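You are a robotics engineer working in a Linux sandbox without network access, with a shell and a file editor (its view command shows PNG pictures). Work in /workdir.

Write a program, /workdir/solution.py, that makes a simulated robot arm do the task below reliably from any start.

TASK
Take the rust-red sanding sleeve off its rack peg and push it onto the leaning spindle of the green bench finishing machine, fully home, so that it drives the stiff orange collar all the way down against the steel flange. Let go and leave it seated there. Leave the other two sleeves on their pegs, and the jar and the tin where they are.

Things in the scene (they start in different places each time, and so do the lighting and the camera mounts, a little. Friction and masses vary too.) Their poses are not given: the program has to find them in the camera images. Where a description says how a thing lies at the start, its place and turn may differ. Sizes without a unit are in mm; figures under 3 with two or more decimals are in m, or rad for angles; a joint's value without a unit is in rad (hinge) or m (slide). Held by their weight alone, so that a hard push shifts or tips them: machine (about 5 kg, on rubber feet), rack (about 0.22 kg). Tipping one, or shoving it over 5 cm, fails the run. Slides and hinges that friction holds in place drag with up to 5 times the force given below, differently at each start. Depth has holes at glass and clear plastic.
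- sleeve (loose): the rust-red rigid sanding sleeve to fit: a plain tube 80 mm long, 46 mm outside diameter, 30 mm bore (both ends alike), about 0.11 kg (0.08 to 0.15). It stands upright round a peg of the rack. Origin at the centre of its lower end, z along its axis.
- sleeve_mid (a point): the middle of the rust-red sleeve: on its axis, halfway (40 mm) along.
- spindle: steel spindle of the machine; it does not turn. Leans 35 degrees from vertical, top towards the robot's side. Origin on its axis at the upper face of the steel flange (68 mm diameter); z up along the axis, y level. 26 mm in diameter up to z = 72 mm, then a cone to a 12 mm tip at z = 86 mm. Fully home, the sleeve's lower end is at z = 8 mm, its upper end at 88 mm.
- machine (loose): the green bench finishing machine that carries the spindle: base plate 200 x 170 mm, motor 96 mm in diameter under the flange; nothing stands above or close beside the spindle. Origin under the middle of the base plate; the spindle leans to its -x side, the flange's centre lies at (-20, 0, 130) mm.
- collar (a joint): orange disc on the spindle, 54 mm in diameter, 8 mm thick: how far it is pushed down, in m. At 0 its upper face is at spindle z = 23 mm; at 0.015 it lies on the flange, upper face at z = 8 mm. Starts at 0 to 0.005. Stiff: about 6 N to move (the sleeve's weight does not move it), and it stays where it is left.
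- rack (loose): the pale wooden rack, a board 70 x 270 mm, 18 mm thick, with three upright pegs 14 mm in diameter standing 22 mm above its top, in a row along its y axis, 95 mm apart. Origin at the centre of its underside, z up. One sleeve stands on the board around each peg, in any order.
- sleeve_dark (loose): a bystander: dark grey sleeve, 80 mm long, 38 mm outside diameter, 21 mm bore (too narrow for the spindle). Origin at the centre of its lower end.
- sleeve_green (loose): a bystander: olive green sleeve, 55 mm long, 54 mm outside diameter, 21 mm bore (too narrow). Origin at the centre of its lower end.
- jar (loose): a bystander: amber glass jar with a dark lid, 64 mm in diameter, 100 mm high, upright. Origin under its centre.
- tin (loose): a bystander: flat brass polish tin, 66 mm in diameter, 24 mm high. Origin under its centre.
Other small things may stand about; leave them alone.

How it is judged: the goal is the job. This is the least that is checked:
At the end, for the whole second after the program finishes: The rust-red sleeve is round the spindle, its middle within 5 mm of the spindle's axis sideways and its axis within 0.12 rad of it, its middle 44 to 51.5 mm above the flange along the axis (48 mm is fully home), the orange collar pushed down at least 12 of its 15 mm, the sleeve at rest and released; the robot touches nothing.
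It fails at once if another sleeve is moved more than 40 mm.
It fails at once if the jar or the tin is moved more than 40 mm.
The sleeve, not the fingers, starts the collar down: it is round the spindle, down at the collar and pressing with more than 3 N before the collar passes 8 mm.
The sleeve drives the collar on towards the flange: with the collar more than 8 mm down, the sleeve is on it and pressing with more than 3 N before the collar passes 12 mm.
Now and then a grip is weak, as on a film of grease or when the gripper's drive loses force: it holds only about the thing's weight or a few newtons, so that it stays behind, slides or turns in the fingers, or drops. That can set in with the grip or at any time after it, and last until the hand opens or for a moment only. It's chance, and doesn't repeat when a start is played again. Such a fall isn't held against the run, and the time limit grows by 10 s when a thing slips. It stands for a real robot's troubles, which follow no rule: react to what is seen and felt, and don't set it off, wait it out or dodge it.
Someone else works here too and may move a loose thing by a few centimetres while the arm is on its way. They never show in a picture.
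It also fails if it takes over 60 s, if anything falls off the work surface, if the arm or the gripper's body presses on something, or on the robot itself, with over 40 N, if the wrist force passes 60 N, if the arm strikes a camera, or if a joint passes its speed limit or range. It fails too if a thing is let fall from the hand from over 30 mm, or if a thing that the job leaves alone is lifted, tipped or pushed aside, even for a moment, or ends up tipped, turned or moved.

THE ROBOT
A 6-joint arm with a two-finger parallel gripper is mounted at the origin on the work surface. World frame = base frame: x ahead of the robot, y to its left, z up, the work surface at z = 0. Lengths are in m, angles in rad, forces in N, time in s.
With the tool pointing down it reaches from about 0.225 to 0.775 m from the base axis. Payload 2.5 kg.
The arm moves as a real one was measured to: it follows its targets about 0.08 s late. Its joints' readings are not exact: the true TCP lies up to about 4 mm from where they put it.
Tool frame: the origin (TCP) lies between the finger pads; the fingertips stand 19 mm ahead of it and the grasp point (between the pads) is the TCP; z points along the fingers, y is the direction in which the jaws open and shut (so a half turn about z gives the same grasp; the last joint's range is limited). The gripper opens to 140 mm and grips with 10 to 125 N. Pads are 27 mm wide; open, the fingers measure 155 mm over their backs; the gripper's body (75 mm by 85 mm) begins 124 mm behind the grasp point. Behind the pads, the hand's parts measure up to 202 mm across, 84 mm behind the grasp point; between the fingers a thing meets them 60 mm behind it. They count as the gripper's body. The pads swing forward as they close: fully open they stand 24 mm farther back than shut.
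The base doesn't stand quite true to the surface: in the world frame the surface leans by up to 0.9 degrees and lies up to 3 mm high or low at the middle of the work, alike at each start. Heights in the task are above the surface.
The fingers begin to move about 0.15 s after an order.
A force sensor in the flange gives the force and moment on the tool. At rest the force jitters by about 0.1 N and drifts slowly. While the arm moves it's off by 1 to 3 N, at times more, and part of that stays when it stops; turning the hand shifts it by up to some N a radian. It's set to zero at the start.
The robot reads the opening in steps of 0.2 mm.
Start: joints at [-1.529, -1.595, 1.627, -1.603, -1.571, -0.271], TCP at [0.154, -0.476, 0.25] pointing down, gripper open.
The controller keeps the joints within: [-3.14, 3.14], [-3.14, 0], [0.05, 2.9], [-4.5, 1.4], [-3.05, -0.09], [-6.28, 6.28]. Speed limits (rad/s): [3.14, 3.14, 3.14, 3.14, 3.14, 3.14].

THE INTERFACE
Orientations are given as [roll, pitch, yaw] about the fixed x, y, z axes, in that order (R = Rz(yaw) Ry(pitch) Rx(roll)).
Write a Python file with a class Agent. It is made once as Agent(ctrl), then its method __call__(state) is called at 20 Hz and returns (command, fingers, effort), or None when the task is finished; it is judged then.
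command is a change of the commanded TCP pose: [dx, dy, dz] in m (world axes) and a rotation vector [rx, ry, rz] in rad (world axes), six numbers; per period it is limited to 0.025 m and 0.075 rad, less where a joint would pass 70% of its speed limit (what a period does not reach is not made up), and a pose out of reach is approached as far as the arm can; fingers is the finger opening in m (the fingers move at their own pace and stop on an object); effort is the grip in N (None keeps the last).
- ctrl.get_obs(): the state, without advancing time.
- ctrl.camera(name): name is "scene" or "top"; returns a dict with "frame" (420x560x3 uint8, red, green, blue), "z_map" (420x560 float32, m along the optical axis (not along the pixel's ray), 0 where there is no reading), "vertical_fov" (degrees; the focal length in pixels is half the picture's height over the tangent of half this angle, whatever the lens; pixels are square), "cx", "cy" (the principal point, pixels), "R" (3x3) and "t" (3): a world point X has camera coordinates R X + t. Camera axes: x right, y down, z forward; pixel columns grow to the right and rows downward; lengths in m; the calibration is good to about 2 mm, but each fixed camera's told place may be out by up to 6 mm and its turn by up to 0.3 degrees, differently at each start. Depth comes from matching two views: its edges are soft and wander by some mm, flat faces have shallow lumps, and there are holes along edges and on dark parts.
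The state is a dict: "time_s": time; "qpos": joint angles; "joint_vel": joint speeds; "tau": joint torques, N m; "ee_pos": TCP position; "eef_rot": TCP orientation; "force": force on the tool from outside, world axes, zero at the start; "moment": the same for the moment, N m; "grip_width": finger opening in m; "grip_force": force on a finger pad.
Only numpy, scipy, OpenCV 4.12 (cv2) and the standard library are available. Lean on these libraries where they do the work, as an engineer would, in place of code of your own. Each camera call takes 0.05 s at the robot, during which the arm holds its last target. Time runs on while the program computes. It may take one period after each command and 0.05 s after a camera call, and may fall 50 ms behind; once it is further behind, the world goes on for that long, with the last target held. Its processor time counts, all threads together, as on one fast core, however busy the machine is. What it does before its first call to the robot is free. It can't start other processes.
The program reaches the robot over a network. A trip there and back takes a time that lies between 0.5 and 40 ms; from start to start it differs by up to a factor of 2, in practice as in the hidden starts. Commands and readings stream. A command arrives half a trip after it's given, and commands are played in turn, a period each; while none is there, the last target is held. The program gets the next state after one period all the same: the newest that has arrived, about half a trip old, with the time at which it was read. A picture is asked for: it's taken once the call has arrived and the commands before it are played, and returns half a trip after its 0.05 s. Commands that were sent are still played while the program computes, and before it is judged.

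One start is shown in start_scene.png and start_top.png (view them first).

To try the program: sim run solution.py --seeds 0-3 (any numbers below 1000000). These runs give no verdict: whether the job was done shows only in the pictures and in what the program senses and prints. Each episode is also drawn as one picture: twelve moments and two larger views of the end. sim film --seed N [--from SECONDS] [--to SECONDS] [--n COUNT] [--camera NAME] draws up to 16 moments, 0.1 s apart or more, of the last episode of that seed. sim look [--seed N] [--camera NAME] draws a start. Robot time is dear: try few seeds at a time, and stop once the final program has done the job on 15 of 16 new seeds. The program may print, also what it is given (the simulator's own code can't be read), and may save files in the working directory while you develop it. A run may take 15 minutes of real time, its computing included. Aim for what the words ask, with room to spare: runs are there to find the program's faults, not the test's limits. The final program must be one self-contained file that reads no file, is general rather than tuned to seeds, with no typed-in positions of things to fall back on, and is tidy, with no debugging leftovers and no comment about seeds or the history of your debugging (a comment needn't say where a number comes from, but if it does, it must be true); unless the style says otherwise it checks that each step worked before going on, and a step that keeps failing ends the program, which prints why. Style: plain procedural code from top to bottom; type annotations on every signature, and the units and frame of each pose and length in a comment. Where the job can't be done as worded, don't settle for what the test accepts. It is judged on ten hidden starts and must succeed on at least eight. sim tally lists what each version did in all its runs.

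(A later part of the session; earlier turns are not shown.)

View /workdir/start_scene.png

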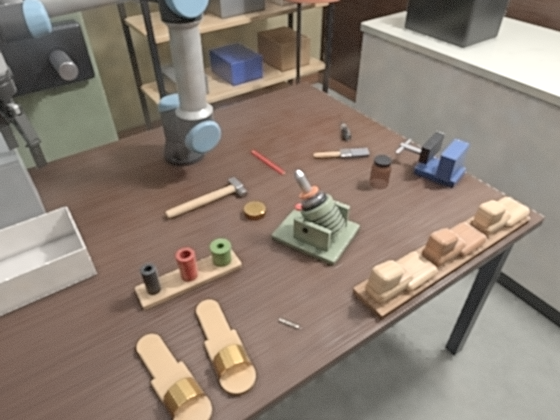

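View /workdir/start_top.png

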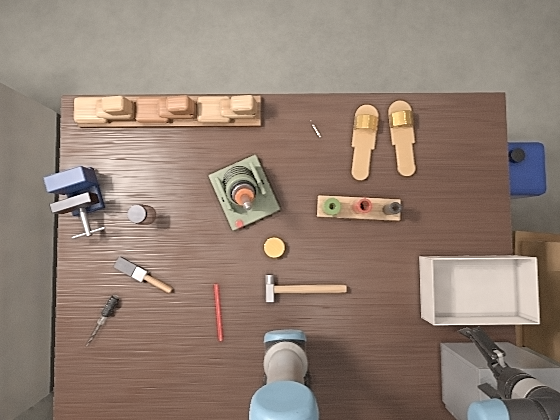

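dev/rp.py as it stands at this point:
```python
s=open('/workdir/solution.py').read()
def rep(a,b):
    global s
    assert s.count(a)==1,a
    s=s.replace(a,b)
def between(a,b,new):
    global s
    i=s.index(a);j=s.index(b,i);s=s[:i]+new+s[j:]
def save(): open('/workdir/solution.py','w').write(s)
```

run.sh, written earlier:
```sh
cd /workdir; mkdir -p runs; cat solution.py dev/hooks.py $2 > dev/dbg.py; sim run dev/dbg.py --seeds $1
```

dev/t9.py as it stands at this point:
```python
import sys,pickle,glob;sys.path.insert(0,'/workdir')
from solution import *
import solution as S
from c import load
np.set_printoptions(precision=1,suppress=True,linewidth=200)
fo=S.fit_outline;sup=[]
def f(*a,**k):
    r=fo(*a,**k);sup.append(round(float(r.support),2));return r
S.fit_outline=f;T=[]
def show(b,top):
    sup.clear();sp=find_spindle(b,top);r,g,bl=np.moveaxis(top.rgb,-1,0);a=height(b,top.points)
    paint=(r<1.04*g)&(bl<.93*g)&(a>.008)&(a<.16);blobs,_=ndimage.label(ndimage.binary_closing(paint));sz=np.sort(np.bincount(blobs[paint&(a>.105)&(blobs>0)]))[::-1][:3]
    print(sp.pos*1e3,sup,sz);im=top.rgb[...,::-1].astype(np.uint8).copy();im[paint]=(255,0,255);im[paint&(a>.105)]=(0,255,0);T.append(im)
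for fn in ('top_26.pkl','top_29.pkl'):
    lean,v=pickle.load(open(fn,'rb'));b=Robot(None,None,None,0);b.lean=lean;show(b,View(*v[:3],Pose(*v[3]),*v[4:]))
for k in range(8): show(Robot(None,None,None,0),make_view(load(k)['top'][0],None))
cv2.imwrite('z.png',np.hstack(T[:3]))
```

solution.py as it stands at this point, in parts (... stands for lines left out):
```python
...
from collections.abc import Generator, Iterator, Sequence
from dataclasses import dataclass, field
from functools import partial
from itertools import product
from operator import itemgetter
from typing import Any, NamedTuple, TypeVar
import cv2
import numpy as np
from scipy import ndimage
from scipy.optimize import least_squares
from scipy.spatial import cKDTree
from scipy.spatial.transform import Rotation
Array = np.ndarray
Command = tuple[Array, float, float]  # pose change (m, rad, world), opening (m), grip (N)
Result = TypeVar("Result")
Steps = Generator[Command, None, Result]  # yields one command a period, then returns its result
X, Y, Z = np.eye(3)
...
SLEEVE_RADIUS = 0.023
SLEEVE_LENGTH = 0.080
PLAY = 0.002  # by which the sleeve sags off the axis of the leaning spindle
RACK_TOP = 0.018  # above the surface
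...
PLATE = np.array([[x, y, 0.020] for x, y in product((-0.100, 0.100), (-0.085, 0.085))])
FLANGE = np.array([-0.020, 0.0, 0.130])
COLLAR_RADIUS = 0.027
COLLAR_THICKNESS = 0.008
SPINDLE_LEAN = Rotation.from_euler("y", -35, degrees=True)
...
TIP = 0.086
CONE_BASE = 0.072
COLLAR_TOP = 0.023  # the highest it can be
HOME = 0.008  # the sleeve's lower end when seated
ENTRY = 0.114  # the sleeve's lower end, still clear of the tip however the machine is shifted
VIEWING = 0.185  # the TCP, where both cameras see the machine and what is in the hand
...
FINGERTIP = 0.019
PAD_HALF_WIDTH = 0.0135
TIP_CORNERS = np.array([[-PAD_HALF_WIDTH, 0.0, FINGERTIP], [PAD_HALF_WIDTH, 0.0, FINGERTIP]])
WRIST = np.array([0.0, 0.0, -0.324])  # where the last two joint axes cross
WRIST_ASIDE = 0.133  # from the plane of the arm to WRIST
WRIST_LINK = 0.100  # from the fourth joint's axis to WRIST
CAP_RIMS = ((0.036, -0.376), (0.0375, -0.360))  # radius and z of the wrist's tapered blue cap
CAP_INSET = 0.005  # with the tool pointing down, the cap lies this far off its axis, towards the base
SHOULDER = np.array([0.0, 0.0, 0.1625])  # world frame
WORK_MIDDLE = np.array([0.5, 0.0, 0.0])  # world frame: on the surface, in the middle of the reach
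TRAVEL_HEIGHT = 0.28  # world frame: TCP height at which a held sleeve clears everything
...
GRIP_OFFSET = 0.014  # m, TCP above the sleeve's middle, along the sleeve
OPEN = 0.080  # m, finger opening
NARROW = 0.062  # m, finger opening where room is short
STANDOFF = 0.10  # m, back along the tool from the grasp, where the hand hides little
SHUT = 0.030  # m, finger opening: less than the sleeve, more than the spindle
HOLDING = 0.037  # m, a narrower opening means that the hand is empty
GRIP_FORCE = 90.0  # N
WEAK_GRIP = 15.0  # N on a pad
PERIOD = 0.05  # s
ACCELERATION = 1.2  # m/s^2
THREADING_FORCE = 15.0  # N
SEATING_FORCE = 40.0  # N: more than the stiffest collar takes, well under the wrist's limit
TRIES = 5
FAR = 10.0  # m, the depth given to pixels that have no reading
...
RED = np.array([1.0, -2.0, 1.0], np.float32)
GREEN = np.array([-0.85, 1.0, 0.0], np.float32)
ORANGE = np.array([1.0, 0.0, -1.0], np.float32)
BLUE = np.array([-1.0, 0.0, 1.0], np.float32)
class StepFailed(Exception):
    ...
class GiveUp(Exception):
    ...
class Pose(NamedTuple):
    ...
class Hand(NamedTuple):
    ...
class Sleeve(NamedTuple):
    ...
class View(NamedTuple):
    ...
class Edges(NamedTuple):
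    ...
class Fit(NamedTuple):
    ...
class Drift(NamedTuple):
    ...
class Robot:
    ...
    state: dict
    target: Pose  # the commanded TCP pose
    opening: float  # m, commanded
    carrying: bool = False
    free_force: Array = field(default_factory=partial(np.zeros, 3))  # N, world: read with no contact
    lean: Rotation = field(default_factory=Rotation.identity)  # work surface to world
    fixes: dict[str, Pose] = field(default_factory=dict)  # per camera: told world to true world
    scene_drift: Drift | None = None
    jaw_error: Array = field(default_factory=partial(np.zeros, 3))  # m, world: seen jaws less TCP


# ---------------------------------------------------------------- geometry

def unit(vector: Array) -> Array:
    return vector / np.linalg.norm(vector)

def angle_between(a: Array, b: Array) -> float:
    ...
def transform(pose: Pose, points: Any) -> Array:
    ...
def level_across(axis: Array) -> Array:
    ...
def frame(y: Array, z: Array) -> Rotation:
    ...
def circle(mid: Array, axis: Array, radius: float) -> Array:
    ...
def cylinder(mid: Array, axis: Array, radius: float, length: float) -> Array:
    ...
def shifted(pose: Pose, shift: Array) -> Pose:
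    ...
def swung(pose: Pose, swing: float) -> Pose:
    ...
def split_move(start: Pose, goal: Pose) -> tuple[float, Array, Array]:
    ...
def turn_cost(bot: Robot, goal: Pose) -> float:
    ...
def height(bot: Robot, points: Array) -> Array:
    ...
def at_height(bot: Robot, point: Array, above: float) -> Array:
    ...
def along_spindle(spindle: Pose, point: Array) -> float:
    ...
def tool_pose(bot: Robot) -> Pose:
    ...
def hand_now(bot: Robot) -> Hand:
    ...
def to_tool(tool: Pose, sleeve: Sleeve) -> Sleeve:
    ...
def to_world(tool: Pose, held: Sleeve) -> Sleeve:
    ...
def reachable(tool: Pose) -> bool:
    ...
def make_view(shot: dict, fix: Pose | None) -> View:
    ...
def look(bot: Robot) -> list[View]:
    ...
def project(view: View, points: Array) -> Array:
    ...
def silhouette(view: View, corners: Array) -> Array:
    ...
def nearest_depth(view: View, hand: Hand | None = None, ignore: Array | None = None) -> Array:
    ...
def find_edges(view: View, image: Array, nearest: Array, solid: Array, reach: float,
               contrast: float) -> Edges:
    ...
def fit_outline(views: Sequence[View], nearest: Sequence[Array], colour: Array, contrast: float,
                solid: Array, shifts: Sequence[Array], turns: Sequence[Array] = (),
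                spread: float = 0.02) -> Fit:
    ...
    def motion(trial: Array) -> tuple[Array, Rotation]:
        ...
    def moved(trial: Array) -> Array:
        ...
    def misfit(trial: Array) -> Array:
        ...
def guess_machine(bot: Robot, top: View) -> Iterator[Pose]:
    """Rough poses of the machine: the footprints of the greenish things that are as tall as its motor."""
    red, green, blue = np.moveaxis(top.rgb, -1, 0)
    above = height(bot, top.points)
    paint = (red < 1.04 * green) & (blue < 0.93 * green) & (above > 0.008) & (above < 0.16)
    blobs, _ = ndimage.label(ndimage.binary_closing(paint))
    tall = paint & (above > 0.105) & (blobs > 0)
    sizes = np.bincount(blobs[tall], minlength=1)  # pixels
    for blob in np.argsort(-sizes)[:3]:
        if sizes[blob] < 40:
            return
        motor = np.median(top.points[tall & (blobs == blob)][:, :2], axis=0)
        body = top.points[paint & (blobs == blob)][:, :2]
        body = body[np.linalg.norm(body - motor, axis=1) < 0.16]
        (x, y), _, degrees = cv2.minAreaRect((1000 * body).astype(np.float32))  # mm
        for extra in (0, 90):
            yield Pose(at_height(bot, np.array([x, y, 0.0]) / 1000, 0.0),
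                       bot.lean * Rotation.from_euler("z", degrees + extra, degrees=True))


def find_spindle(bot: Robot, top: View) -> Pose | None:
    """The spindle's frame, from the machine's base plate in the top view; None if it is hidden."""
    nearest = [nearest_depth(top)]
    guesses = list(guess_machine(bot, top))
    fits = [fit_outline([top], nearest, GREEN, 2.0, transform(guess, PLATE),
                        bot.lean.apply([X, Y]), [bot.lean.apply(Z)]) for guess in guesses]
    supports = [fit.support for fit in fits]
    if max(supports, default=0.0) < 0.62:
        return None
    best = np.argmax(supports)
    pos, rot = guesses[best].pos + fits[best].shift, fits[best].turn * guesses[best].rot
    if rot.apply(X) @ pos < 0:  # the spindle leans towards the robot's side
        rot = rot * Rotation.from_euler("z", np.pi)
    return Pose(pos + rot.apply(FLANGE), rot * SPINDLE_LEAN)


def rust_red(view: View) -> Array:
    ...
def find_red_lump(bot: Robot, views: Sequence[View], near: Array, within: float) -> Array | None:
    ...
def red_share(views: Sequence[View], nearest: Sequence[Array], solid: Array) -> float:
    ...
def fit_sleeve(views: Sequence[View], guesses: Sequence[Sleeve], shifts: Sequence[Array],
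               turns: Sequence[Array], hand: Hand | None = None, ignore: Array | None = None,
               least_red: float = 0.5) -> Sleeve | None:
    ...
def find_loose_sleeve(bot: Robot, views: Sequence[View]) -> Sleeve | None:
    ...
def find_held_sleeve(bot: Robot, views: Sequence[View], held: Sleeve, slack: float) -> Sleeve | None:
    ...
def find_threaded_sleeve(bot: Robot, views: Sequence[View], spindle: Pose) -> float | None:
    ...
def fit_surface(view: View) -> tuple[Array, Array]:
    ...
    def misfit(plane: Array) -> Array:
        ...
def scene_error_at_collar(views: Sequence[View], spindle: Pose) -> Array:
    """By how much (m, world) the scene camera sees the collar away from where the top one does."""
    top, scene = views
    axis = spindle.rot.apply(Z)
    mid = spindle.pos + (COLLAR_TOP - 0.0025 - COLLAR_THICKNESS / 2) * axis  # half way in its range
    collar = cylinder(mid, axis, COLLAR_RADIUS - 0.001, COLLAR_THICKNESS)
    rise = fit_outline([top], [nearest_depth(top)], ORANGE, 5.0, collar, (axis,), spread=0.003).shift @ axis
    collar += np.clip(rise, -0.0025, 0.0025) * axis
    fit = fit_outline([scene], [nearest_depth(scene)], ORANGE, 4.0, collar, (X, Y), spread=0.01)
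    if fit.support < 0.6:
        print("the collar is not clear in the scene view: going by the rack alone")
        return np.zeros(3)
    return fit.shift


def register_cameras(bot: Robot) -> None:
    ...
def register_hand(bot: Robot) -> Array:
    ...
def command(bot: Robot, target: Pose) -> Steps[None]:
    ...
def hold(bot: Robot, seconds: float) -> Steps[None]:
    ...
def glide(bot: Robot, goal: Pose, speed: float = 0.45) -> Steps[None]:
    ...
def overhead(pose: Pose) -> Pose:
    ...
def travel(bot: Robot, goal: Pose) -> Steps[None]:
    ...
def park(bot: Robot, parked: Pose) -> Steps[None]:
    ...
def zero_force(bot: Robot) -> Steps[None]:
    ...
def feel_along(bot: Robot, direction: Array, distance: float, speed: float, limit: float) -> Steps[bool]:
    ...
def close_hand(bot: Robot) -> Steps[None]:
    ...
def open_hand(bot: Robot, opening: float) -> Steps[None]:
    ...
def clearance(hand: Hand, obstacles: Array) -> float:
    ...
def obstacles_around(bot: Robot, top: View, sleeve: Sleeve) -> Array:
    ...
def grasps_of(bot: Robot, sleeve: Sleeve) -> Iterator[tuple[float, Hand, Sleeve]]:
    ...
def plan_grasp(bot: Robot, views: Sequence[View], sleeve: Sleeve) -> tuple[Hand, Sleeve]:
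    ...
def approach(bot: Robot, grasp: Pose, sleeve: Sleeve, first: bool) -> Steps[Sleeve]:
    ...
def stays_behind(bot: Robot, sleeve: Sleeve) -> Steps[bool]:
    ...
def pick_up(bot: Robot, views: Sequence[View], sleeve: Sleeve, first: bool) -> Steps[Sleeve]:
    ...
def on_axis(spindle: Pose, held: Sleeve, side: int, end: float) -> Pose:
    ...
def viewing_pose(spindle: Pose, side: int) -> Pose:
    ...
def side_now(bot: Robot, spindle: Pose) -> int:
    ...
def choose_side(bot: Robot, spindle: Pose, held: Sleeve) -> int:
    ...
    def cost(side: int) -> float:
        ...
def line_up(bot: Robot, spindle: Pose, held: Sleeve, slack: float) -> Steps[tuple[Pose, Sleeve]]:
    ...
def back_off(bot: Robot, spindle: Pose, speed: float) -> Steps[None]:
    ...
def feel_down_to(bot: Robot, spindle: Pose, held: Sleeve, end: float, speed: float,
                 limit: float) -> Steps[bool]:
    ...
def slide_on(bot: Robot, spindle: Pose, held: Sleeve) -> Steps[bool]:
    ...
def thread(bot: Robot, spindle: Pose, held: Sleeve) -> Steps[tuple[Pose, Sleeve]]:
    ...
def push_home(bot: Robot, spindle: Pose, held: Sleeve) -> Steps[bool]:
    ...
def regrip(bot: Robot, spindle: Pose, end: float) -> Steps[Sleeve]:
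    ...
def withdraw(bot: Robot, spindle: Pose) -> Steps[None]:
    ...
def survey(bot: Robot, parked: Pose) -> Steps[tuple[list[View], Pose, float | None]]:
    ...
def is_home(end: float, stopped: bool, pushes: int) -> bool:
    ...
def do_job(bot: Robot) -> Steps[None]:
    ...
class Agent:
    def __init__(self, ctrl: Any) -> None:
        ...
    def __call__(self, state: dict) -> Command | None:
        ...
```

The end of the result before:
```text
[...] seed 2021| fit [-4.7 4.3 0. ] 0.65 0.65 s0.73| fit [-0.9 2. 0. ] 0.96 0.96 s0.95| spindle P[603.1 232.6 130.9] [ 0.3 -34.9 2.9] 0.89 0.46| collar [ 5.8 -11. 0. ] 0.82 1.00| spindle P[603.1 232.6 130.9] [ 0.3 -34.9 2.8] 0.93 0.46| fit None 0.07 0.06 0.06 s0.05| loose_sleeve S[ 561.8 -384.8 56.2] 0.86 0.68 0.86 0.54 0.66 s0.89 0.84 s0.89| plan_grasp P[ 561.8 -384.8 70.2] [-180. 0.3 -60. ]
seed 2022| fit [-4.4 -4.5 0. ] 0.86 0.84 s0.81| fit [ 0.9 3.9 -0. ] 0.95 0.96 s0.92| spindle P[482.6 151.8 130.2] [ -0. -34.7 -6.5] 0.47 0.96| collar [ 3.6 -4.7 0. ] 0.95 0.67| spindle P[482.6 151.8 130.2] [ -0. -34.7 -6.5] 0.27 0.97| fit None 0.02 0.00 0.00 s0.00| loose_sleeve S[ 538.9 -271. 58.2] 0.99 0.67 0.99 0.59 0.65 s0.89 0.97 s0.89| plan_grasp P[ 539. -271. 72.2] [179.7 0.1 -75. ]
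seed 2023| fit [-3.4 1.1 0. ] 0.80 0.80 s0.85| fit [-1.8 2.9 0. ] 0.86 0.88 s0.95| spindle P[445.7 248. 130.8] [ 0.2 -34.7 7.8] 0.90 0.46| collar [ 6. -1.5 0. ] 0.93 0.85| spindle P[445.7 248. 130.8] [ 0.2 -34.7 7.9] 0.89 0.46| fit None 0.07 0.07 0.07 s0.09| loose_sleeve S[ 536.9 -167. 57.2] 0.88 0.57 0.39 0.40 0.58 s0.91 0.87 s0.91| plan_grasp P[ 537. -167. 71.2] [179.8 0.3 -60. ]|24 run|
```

```bash
cd /workdir; sed -i 's/if fit.support < 0.6:/if fit.support < 0.5:/' solution.py; sim run solution.py --seeds 1001-1002 | grep -v drawn; sim run solution.py --seeds 3000-3007 | grep -v drawn
```

```text
seed 1001: ran (26.77 s, 0.34 s of it while the program computed)
  peaks (forces smoothed over 0.04 s; joint_speed as a share of its limit): {'wrist_N': 45.98, 'joint_speed': 0.46}
  printed:
    the sleeve is home, its lower end seen 7.1 mm above the flange
seed 1002: ran (28.21 s, 0.33 s of it while the program computed)
  peaks (forces smoothed over 0.04 s; joint_speed as a share of its limit): {'wrist_N': 41.95, 'joint_speed': 0.27}
  printed:
    the sleeve is home, its lower end seen 8.9 mm above the flange
2 run
seed 3000: ran (34.38 s, 0.62 s of it while the program computed)
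  peaks (forces smoothed over 0.04 s; joint_speed as a share of its limit): {'wrist_N': 44.56, 'joint_speed': 0.31}; upsets: ['machine was moved 17 mm at 16.9 s']
  printed:
    the machine was moved or the sleeve did not go on: lining up again
    the sleeve is home, its lower end seen 8.6 mm above the flange
seed 3001: ran (27.79 s, 0.32 s of it while the program computed)
  peaks (forces smoothed over 0.04 s; joint_speed as a share of its limit): {'wrist_N': 44.07, 'joint_speed': 0.51}
  printed:
    the sleeve is home, its lower end seen 8.0 mm above the flange
seed 3002: ran (27.27 s, 0.35 s of it while the program computed)
  peaks (forces smoothed over 0.04 s; joint_speed as a share of its limit): {'wrist_N': 45.64, 'joint_speed': 0.29}
  printed:
    the sleeve is home, its lower end seen 7.4 mm above the flange
seed 3003: ran (27.99 s, 0.32 s of it while the program computed)
  peaks (forces smoothed over 0.04 s; joint_speed as a share of its limit): {'wrist_N': 42.38, 'joint_speed': 0.55}
  printed:
    the sleeve is home, its lower end seen 9.2 mm above the flange
seed 3004: ran (31.39 s, 0.33 s of it while the program computed)
  peaks (forces smoothed over 0.04 s; joint_speed as a share of its limit): {'wrist_N': 42.95, 'joint_speed': 0.51}
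  printed:
    giving up: the machine is not in sight
seed 3005: ran (28.19 s, 0.32 s of it while the program computed)
  peaks (forces smoothed over 0.04 s; joint_speed as a share of its limit): {'wrist_N': 44.61, 'joint_speed': 0.52}
  printed:
    the sleeve is home, its lower end seen 8.9 mm above the flange
seed 3006: ran (26.55 s, 0.33 s of it while the program computed)
  peaks (forces smoothed over 0.04 s; joint_speed as a share of its limit): {'wrist_N': 47.57, 'joint_speed': 0.38}
  printed:
    the sleeve is home, its lower end seen 9.8 mm above the flange
seed 3007: ran (27.7 s, 0.31 s of it while the program computed)
  peaks (forces smoothed over 0.04 s; joint_speed as a share of its limit): {'wrist_N': 43.17, 'joint_speed': 0.34}
  printed:
    the sleeve is home, its lower end seen 9.3 mm above the flange
8 run
```

```bash
cd /workdir; rm -f runs/* dev/top_*; bash dev/run.sh 3004-3004 dev/inj_stop.py | grep -e find_spindle -e "^     [23]"; cd dev; sed -i "s/for fn in ('top_26.pkl','top_29.pkl')/for fn in sorted(glob.glob('top_*'))/; s/print(sp.pos\*1e3/print(sp and sp.pos*1e3/; s/range(8)/range(1)/; s/np.hstack(T\[:3\])/np.hstack([cv2.resize(t[110:280,130:330],None,fx=3,fy=3,interpolation=0) for t in T[:3]])/" t9.py; python3 t9.py
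```

View /workdir/dev/z.png

```text
      0.7 find_spindle P[617.8 157.3 130.7] [  0.5 -34.9  13.3] 0.97 0.28
      0.7 find_spindle P[617.7 157.3 130.7] [  0.5 -34.9  13.3] 0.97 0.27
     16.6 find_spindle P[610.2 157.2 130.7] [  0.5 -34.9  13.3] 0.87 0.46
     17.4 find_spindle None 0.10 0.08
     18.6 find_spindle None 0.10 0.13
     19.2 find_spindle None 0.10 0.12
     19.8 find_spindle None 0.07 0.13
     20.5  feel 6.5 went 6.5 side 0.0 Fa 0.8 Fl 0.9 False 
     20.5 find_spindle None 0.08 0.13
     22.1  feel 20.0 went 20.0 side 0.0 Fa 1.2 Fl 0.9 False 
     23.7  feel 39.0 went 39.0 side 0.0 Fa 1.5 Fl 0.9 False 
     23.9  fit [-10.5  -2.7  15.6] 0.41 0.41 0.42 s0.96
     23.9 find_threaded_sleeve 27.0 
     27.9  feel 33.0 went 22.8 side 0.5 Fa 43.0 Fl 9.6 True [ 0  1  1  1 13 13 13 13 13 13 12 12 12 12 33 43]
     30.4 find_spindle None 0.09 0.15
     31.0 saved /workdir/runs/2206524.pkl
None [0.09, 0.15] [146   1   0]
[598.2 218.2 130. ] [0.47, 0.88] [349   0   0]
```

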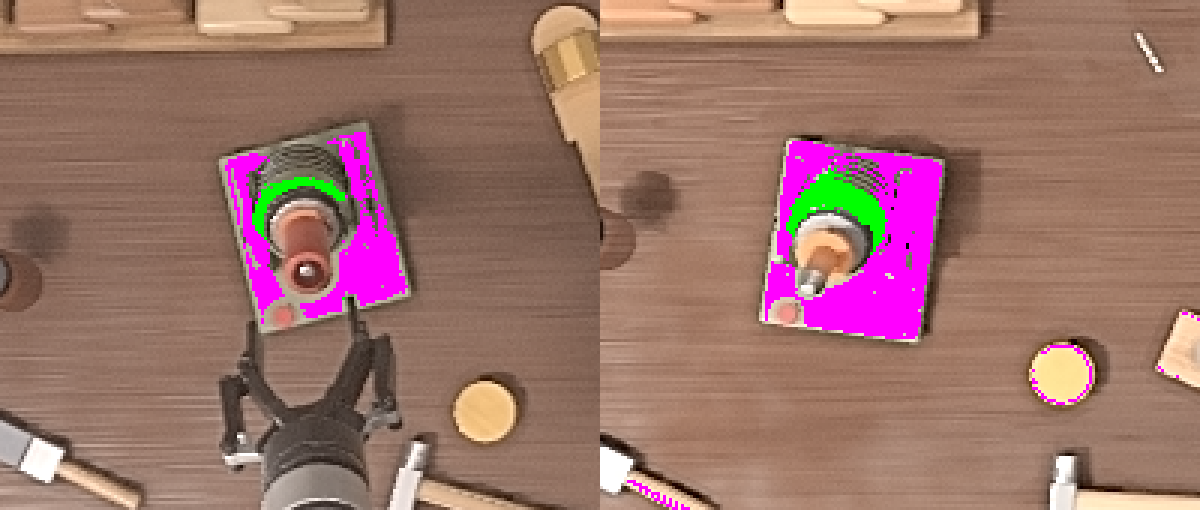

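```bash
cd /workdir/dev; cat > ed13.py <<'E'
from rp import *
rep("paint = (red < 1.04 * green) & (blue < 0.93 * green) & (above > 0.008) & (above < 0.16)\n    blobs, _ = ndimage.label(ndimage.binary_closing(paint))",
"""paint = (red < 1.06 * green) & (blue < 0.93 * green) & (blue > 0.7 * green)
    paint &= (above > 0.008) & (above < 0.16)
    blobs, _ = ndimage.label(ndimage.binary_closing(paint, np.ones((7, 7))))  # across ribs and shadows""")
rep('''    """Rough poses of the machine: the footprints of the greenish things that are as tall as its motor."""
''','''    """Rough poses of the machine: where it last stood, and the greenish things as tall as its motor."""
    if bot.machine is not None:
        yield bot.machine
''')
rep('''    return Pose(pos + rot.apply(FLANGE), rot * SPINDLE_LEAN)''','''    bot.machine = Pose(pos, rot)
    return Pose(transform(bot.machine, FLANGE), rot * SPINDLE_LEAN)''')
rep("    scene_drift: Drift | None = None\n","    scene_drift: Drift | None = None\n    machine: Pose | None = None  # where it was last seen\n")
save()
E
python3 ed13.py; sed -i 's/range(1)/range(8)/' t9.py; python3 t9.py; cd ..; sim run solution.py --seeds 3004-3004 | grep -v drawn;  sim run solution.py --seeds 4000-4007 | grep -v drawn
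```

```text
[610.2 157.3 130.7] [0.92, 0.46] [146   1   0]
[598.2 218.2 130. ] [0.47, 0.88] [349   0   0]
[493.1 337.2 130. ] [0.93, 0.46] [336   1   0]
[506.2 117.3 130. ] [0.27, 0.95, 0.11, 0.14] [389   2   1]
[582.6 105.7 130. ] [0.97, 0.46, 0.21, 0.23] [380  12   5]
[592.5 146.4 130. ] [0.46, 0.93] [298   4   2]
[607.1 162.1 130. ] [0.97, 0.27] [309   0   0]
[535.6 232.4 130. ] [0.97, 0.27] [190   1   0]
[623.8 267.1 130. ] [0.5, 0.86] [345   3   1]
seed 3004: ran (28.28 s, 0.36 s of it while the program computed)
  peaks (forces smoothed over 0.04 s; joint_speed as a share of its limit): {'wrist_N': 43.17, 'joint_speed': 0.51}
  printed:
    the sleeve is home, its lower end seen 7.6 mm above the flange
1 run
seed 4000: ran (28.22 s, 0.37 s of it while the program computed)
  peaks (forces smoothed over 0.04 s; joint_speed as a share of its limit): {'wrist_N': 44.02, 'joint_speed': 0.45}
  printed:
    the sleeve is home, its lower end seen 6.2 mm above the flange
seed 4001: ran (28.52 s, 0.38 s of it while the program computed)
  peaks (forces smoothed over 0.04 s; joint_speed as a share of its limit): {'wrist_N': 42.44, 'joint_speed': 0.26}
  printed:
    the sleeve is home, its lower end seen 8.4 mm above the flange
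seed 4002: ran (28.29 s, 0.36 s of it while the program computed)
  peaks (forces smoothed over 0.04 s; joint_speed as a share of its limit): {'wrist_N': 42.47, 'joint_speed': 0.31}; upsets: ['machine was moved 17 mm at 12.0 s']
  printed:
    the sleeve is home, its lower end seen 9.8 mm above the flange
seed 4003: ran (27.48 s, 0.41 s of it while the program computed)
  peaks (forces smoothed over 0.04 s; joint_speed as a share of its limit): {'wrist_N': 43.22, 'joint_speed': 0.57}
  printed:
    the sleeve is home, its lower end seen 7.4 mm above the flange
seed 4004: ran (32.42 s, 0.54 s of it while the program computed)
  peaks (forces smoothed over 0.04 s; joint_speed as a share of its limit): {'wrist_N': 42.41, 'joint_speed': 0.27}; upsets: ['machine was moved 32 mm at 15.0 s']
  printed:
    the machine was moved or the sleeve did not go on: lining up again
    the sleeve is home, its lower end seen 9.4 mm above the flange
seed 4005: ran (28.12 s, 0.36 s of it while the program computed)
  peaks (forces smoothed over 0.04 s; joint_speed as a share of its limit): {'wrist_N': 42.72, 'joint_speed': 0.48}
  printed:
    the sleeve is home, its lower end seen 8.7 mm above the flange
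seed 4006: ran (28.12 s, 0.44 s of it while the program computed)
  peaks (forces smoothed over 0.04 s; joint_speed as a share of its limit): {'wrist_N': 44.88, 'joint_speed': 0.5}
  printed:
    the sleeve is home, its lower end seen 7.7 mm above the flange
seed 4007: ran (33.42 s, 0.54 s of it while the program computed)
  peaks (forces smoothed over 0.04 s; joint_speed as a share of its limit): {'wrist_N': 43.17, 'joint_speed': 0.26}; upsets: ['machine was moved 26 mm at 16.3 s']
  printed:
    the machine was moved or the sleeve did not go on: lining up again
    the sleeve is home, its lower end seen 9.0 mm above the flange
8 run
```

```bash
cd /workdir; sim run solution.py --seeds 4008-4015 | grep -v drawn; python3 - <<'E'
import cv2,glob,numpy as np
T=[]
for s in range(4000,4016):
    f=max(glob.glob(f'/workdir/pics/film_*_{s}.png'),key=lambda f:int(f.split('_')[1]));im=cv2.imread(f)
    t=cv2.resize(im[675+110:675+340,600+90:600+470],None,fx=1.25,fy=1.25,interpolation=cv2.INTER_CUBIC);cv2.putText(t,str(s),(5,20),0,.7,(0,255,255),2);T.append(t)
cv2.imwrite('/workdir/dev/z.png',np.vstack([np.hstack(T[i:i+4]) for i in range(0,16,4)]))
E
sim tally | tail -15
```

View /workdir/dev/z.png

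```text
seed 4008: ran (28.17 s, 0.35 s of it while the program computed)
  peaks (forces smoothed over 0.04 s; joint_speed as a share of its limit): {'wrist_N': 42.67, 'joint_speed': 0.29}
  printed:
    the sleeve is home, its lower end seen 9.0 mm above the flange
seed 4009: ran (28.07 s, 0.35 s of it while the program computed)
  peaks (forces smoothed over 0.04 s; joint_speed as a share of its limit): {'wrist_N': 42.43, 'joint_speed': 0.53}
  printed:
    the sleeve is home, its lower end seen 9.9 mm above the flange
seed 4010: ran (33.22 s, 0.7 s of it while the program computed)
  peaks (forces smoothed over 0.04 s; joint_speed as a share of its limit): {'wrist_N': 41.09, 'joint_speed': 0.56}; upsets: ['machine was moved 19 mm at 16.0 s']
  printed:
    the machine was moved or the sleeve did not go on: lining up again
    the sleeve is home, its lower end seen 9.7 mm above the flange
seed 4011: ran (27.84 s, 0.37 s of it while the program computed)
  peaks (forces smoothed over 0.04 s; joint_speed as a share of its limit): {'wrist_N': 44.31, 'joint_speed': 0.52}
  printed:
    the sleeve is home, its lower end seen 8.4 mm above the flange
seed 4012: ran (28.74 s, 0.45 s of it while the program computed)
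  peaks (forces smoothed over 0.04 s; joint_speed as a share of its limit): {'wrist_N': 42.83, 'joint_speed': 0.31}
  printed:
    the sleeve is home, its lower end seen 8.0 mm above the flange
seed 4013: ran (27.67 s, 0.35 s of it while the program computed)
  peaks (forces smoothed over 0.04 s; joint_speed as a share of its limit): {'wrist_N': 44.43, 'joint_speed': 0.34}
  printed:
    the sleeve is home, its lower end seen 10.6 mm above the flange
seed 4014: ran (28.36 s, 0.33 s of it while the program computed)
  peaks (forces smoothed over 0.04 s; joint_speed as a share of its limit): {'wrist_N': 47.35, 'joint_speed': 0.36}
  printed:
    the sleeve is home, its lower end seen 8.8 mm above the flange
seed 4015: ran (28.05 s, 0.34 s of it while the program computed)
  peaks (forces smoothed over 0.04 s; joint_speed as a share of its limit): {'wrist_N': 41.85, 'joint_speed': 0.26}
  printed:
    the sleeve is home, its lower end seen 9.3 mm above the flange
8 run
versions 1-12: 47 runs
version 13, dev/dbg.py: 5 runs, on seeds 22-26; peak wrist force 62 N, highest fall 71 mm, largest shift of a thing to be left alone 1 mm
version 14, dev/dbg.py: 2 runs, on seeds 23-24; peak wrist force 43 N, highest fall 83 mm, largest shift of a thing to be left alone 1 mm
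version 15, dev/dbg.py: 1 runs, on seeds 16; peak wrist force 43 N, highest fall 0 mm, largest shift of a thing to be left alone 0 mm
version 16, dev/dbg.py: 1 runs, on seeds 7; peak wrist force 2 N, highest fall 0 mm, largest shift of a thing to be left alone 0 mm
version 17, dev/dbg.py: 1 runs, on seeds 27; peak wrist force 43 N, highest fall 0 mm, largest shift of a thing to be left alone 0 mm
version 18, solution.py: 8 runs, on seeds 1000-1007; peak wrist force 46 N, highest fall 2 mm, largest shift of a thing to be left alone 0 mm
version 19, dev/dbg.py: 2 runs, on seeds 1001-1002; peak wrist force 46 N, highest fall 0 mm, largest shift of a thing to be left alone 0 mm
version 20, dev/dbg.py: 1 runs, on seeds 1001; peak wrist force 46 N, highest fall 0 mm, largest shift of a thing to be left alone 0 mm
version 21, dev/dbg.py: 24 runs, on seeds 2000-2023; peak wrist force 1 N, highest fall 0 mm, largest shift of a thing to be left alone 0 mm
version 22, solution.py: 10 runs, on seeds 1001-1002,3000-3007; peak wrist force 48 N, highest fall 0 mm, largest shift of a thing to be left alone 0 mm
version 23, dev/dbg.py: 1 runs, on seeds 3004; peak wrist force 43 N, highest fall 0 mm, largest shift of a thing to be left alone 0 mm
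version 24, solution.py as it stands: 17 runs, on seeds 3004,4000-4015; peak wrist force 47 N, highest fall 0 mm, largest shift of a thing to be left alone 0 mm
```

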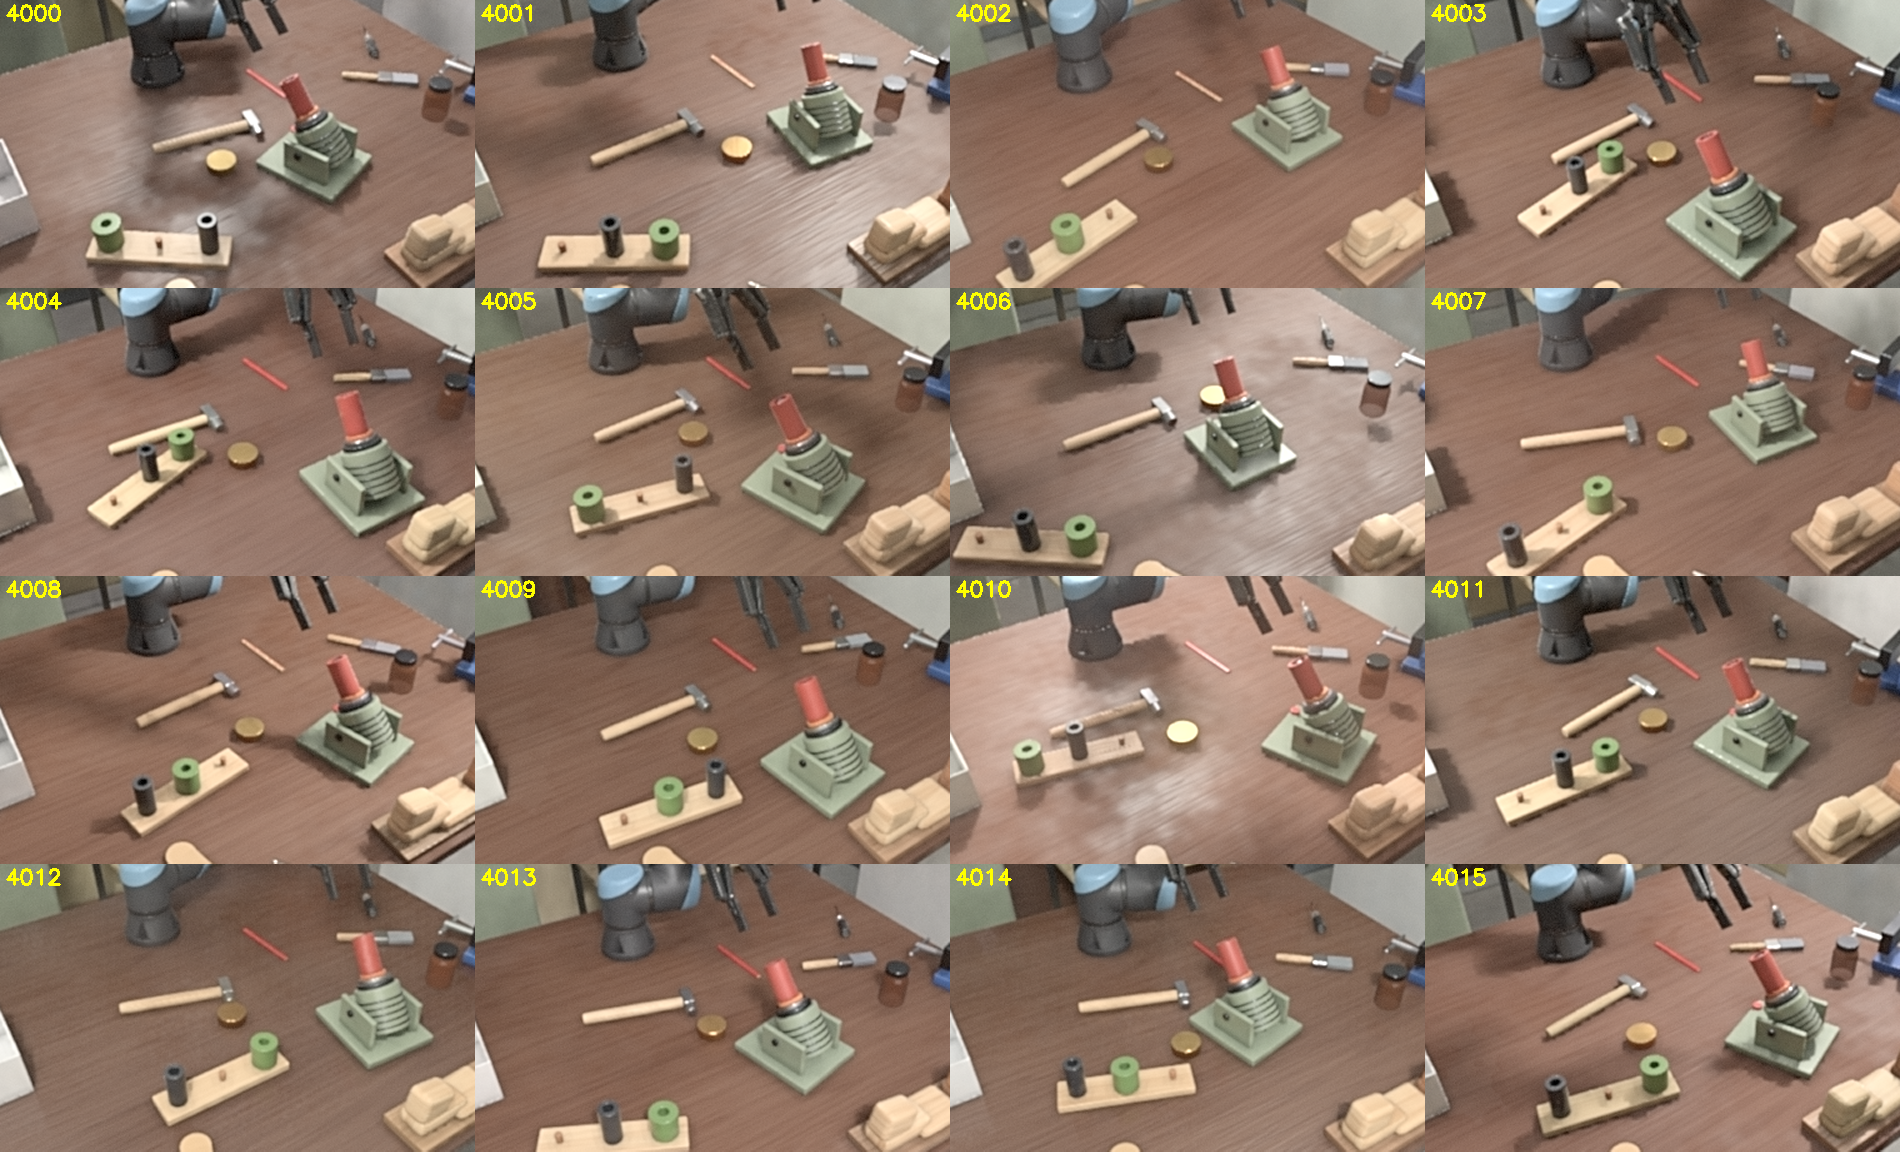

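```bash
cd /workdir; python3 - <<'E'
import ast,re
s=open('solution.py').read();t=ast.parse(s)
for n in ast.walk(t):
    if isinstance(n,ast.FunctionDef) and (n.returns is None or any(a.annotation is None and a.arg!='self' for a in n.args.args)): print('unannotated',n.name)
names=[n.name for n in t.body if isinstance(n,(ast.FunctionDef,ast.ClassDef))]+[x.id for n in t.body if isinstance(n,ast.Assign) for x in n.targets if isinstance(x,ast.Name)]+[a.asname or a.name for n in t.body if isinstance(n,(ast.Import,ast.ImportFrom)) for a in n.names]
print('unused',[n for n in names if len(re.findall(r'\b'+n+r'\b',s))<2], re.findall(r'seed|debug|open\(|pickle',s), max(map(len,s.splitlines())))
E
sim tally | head -3; rm -rf runs data __pycache__
```

```text
unused ['Agent'] [] 110
versions 1-12: 47 runs
version 13, dev/dbg.py: 5 runs, on seeds 22-26; peak wrist force 62 N, highest fall 71 mm, largest shift of a thing to be left alone 1 mm
version 14, dev/dbg.py: 2 runs, on seeds 23-24; peak wrist force 43 N, highest fall 83 mm, largest shift of a thing to be left alone 1 mm
```

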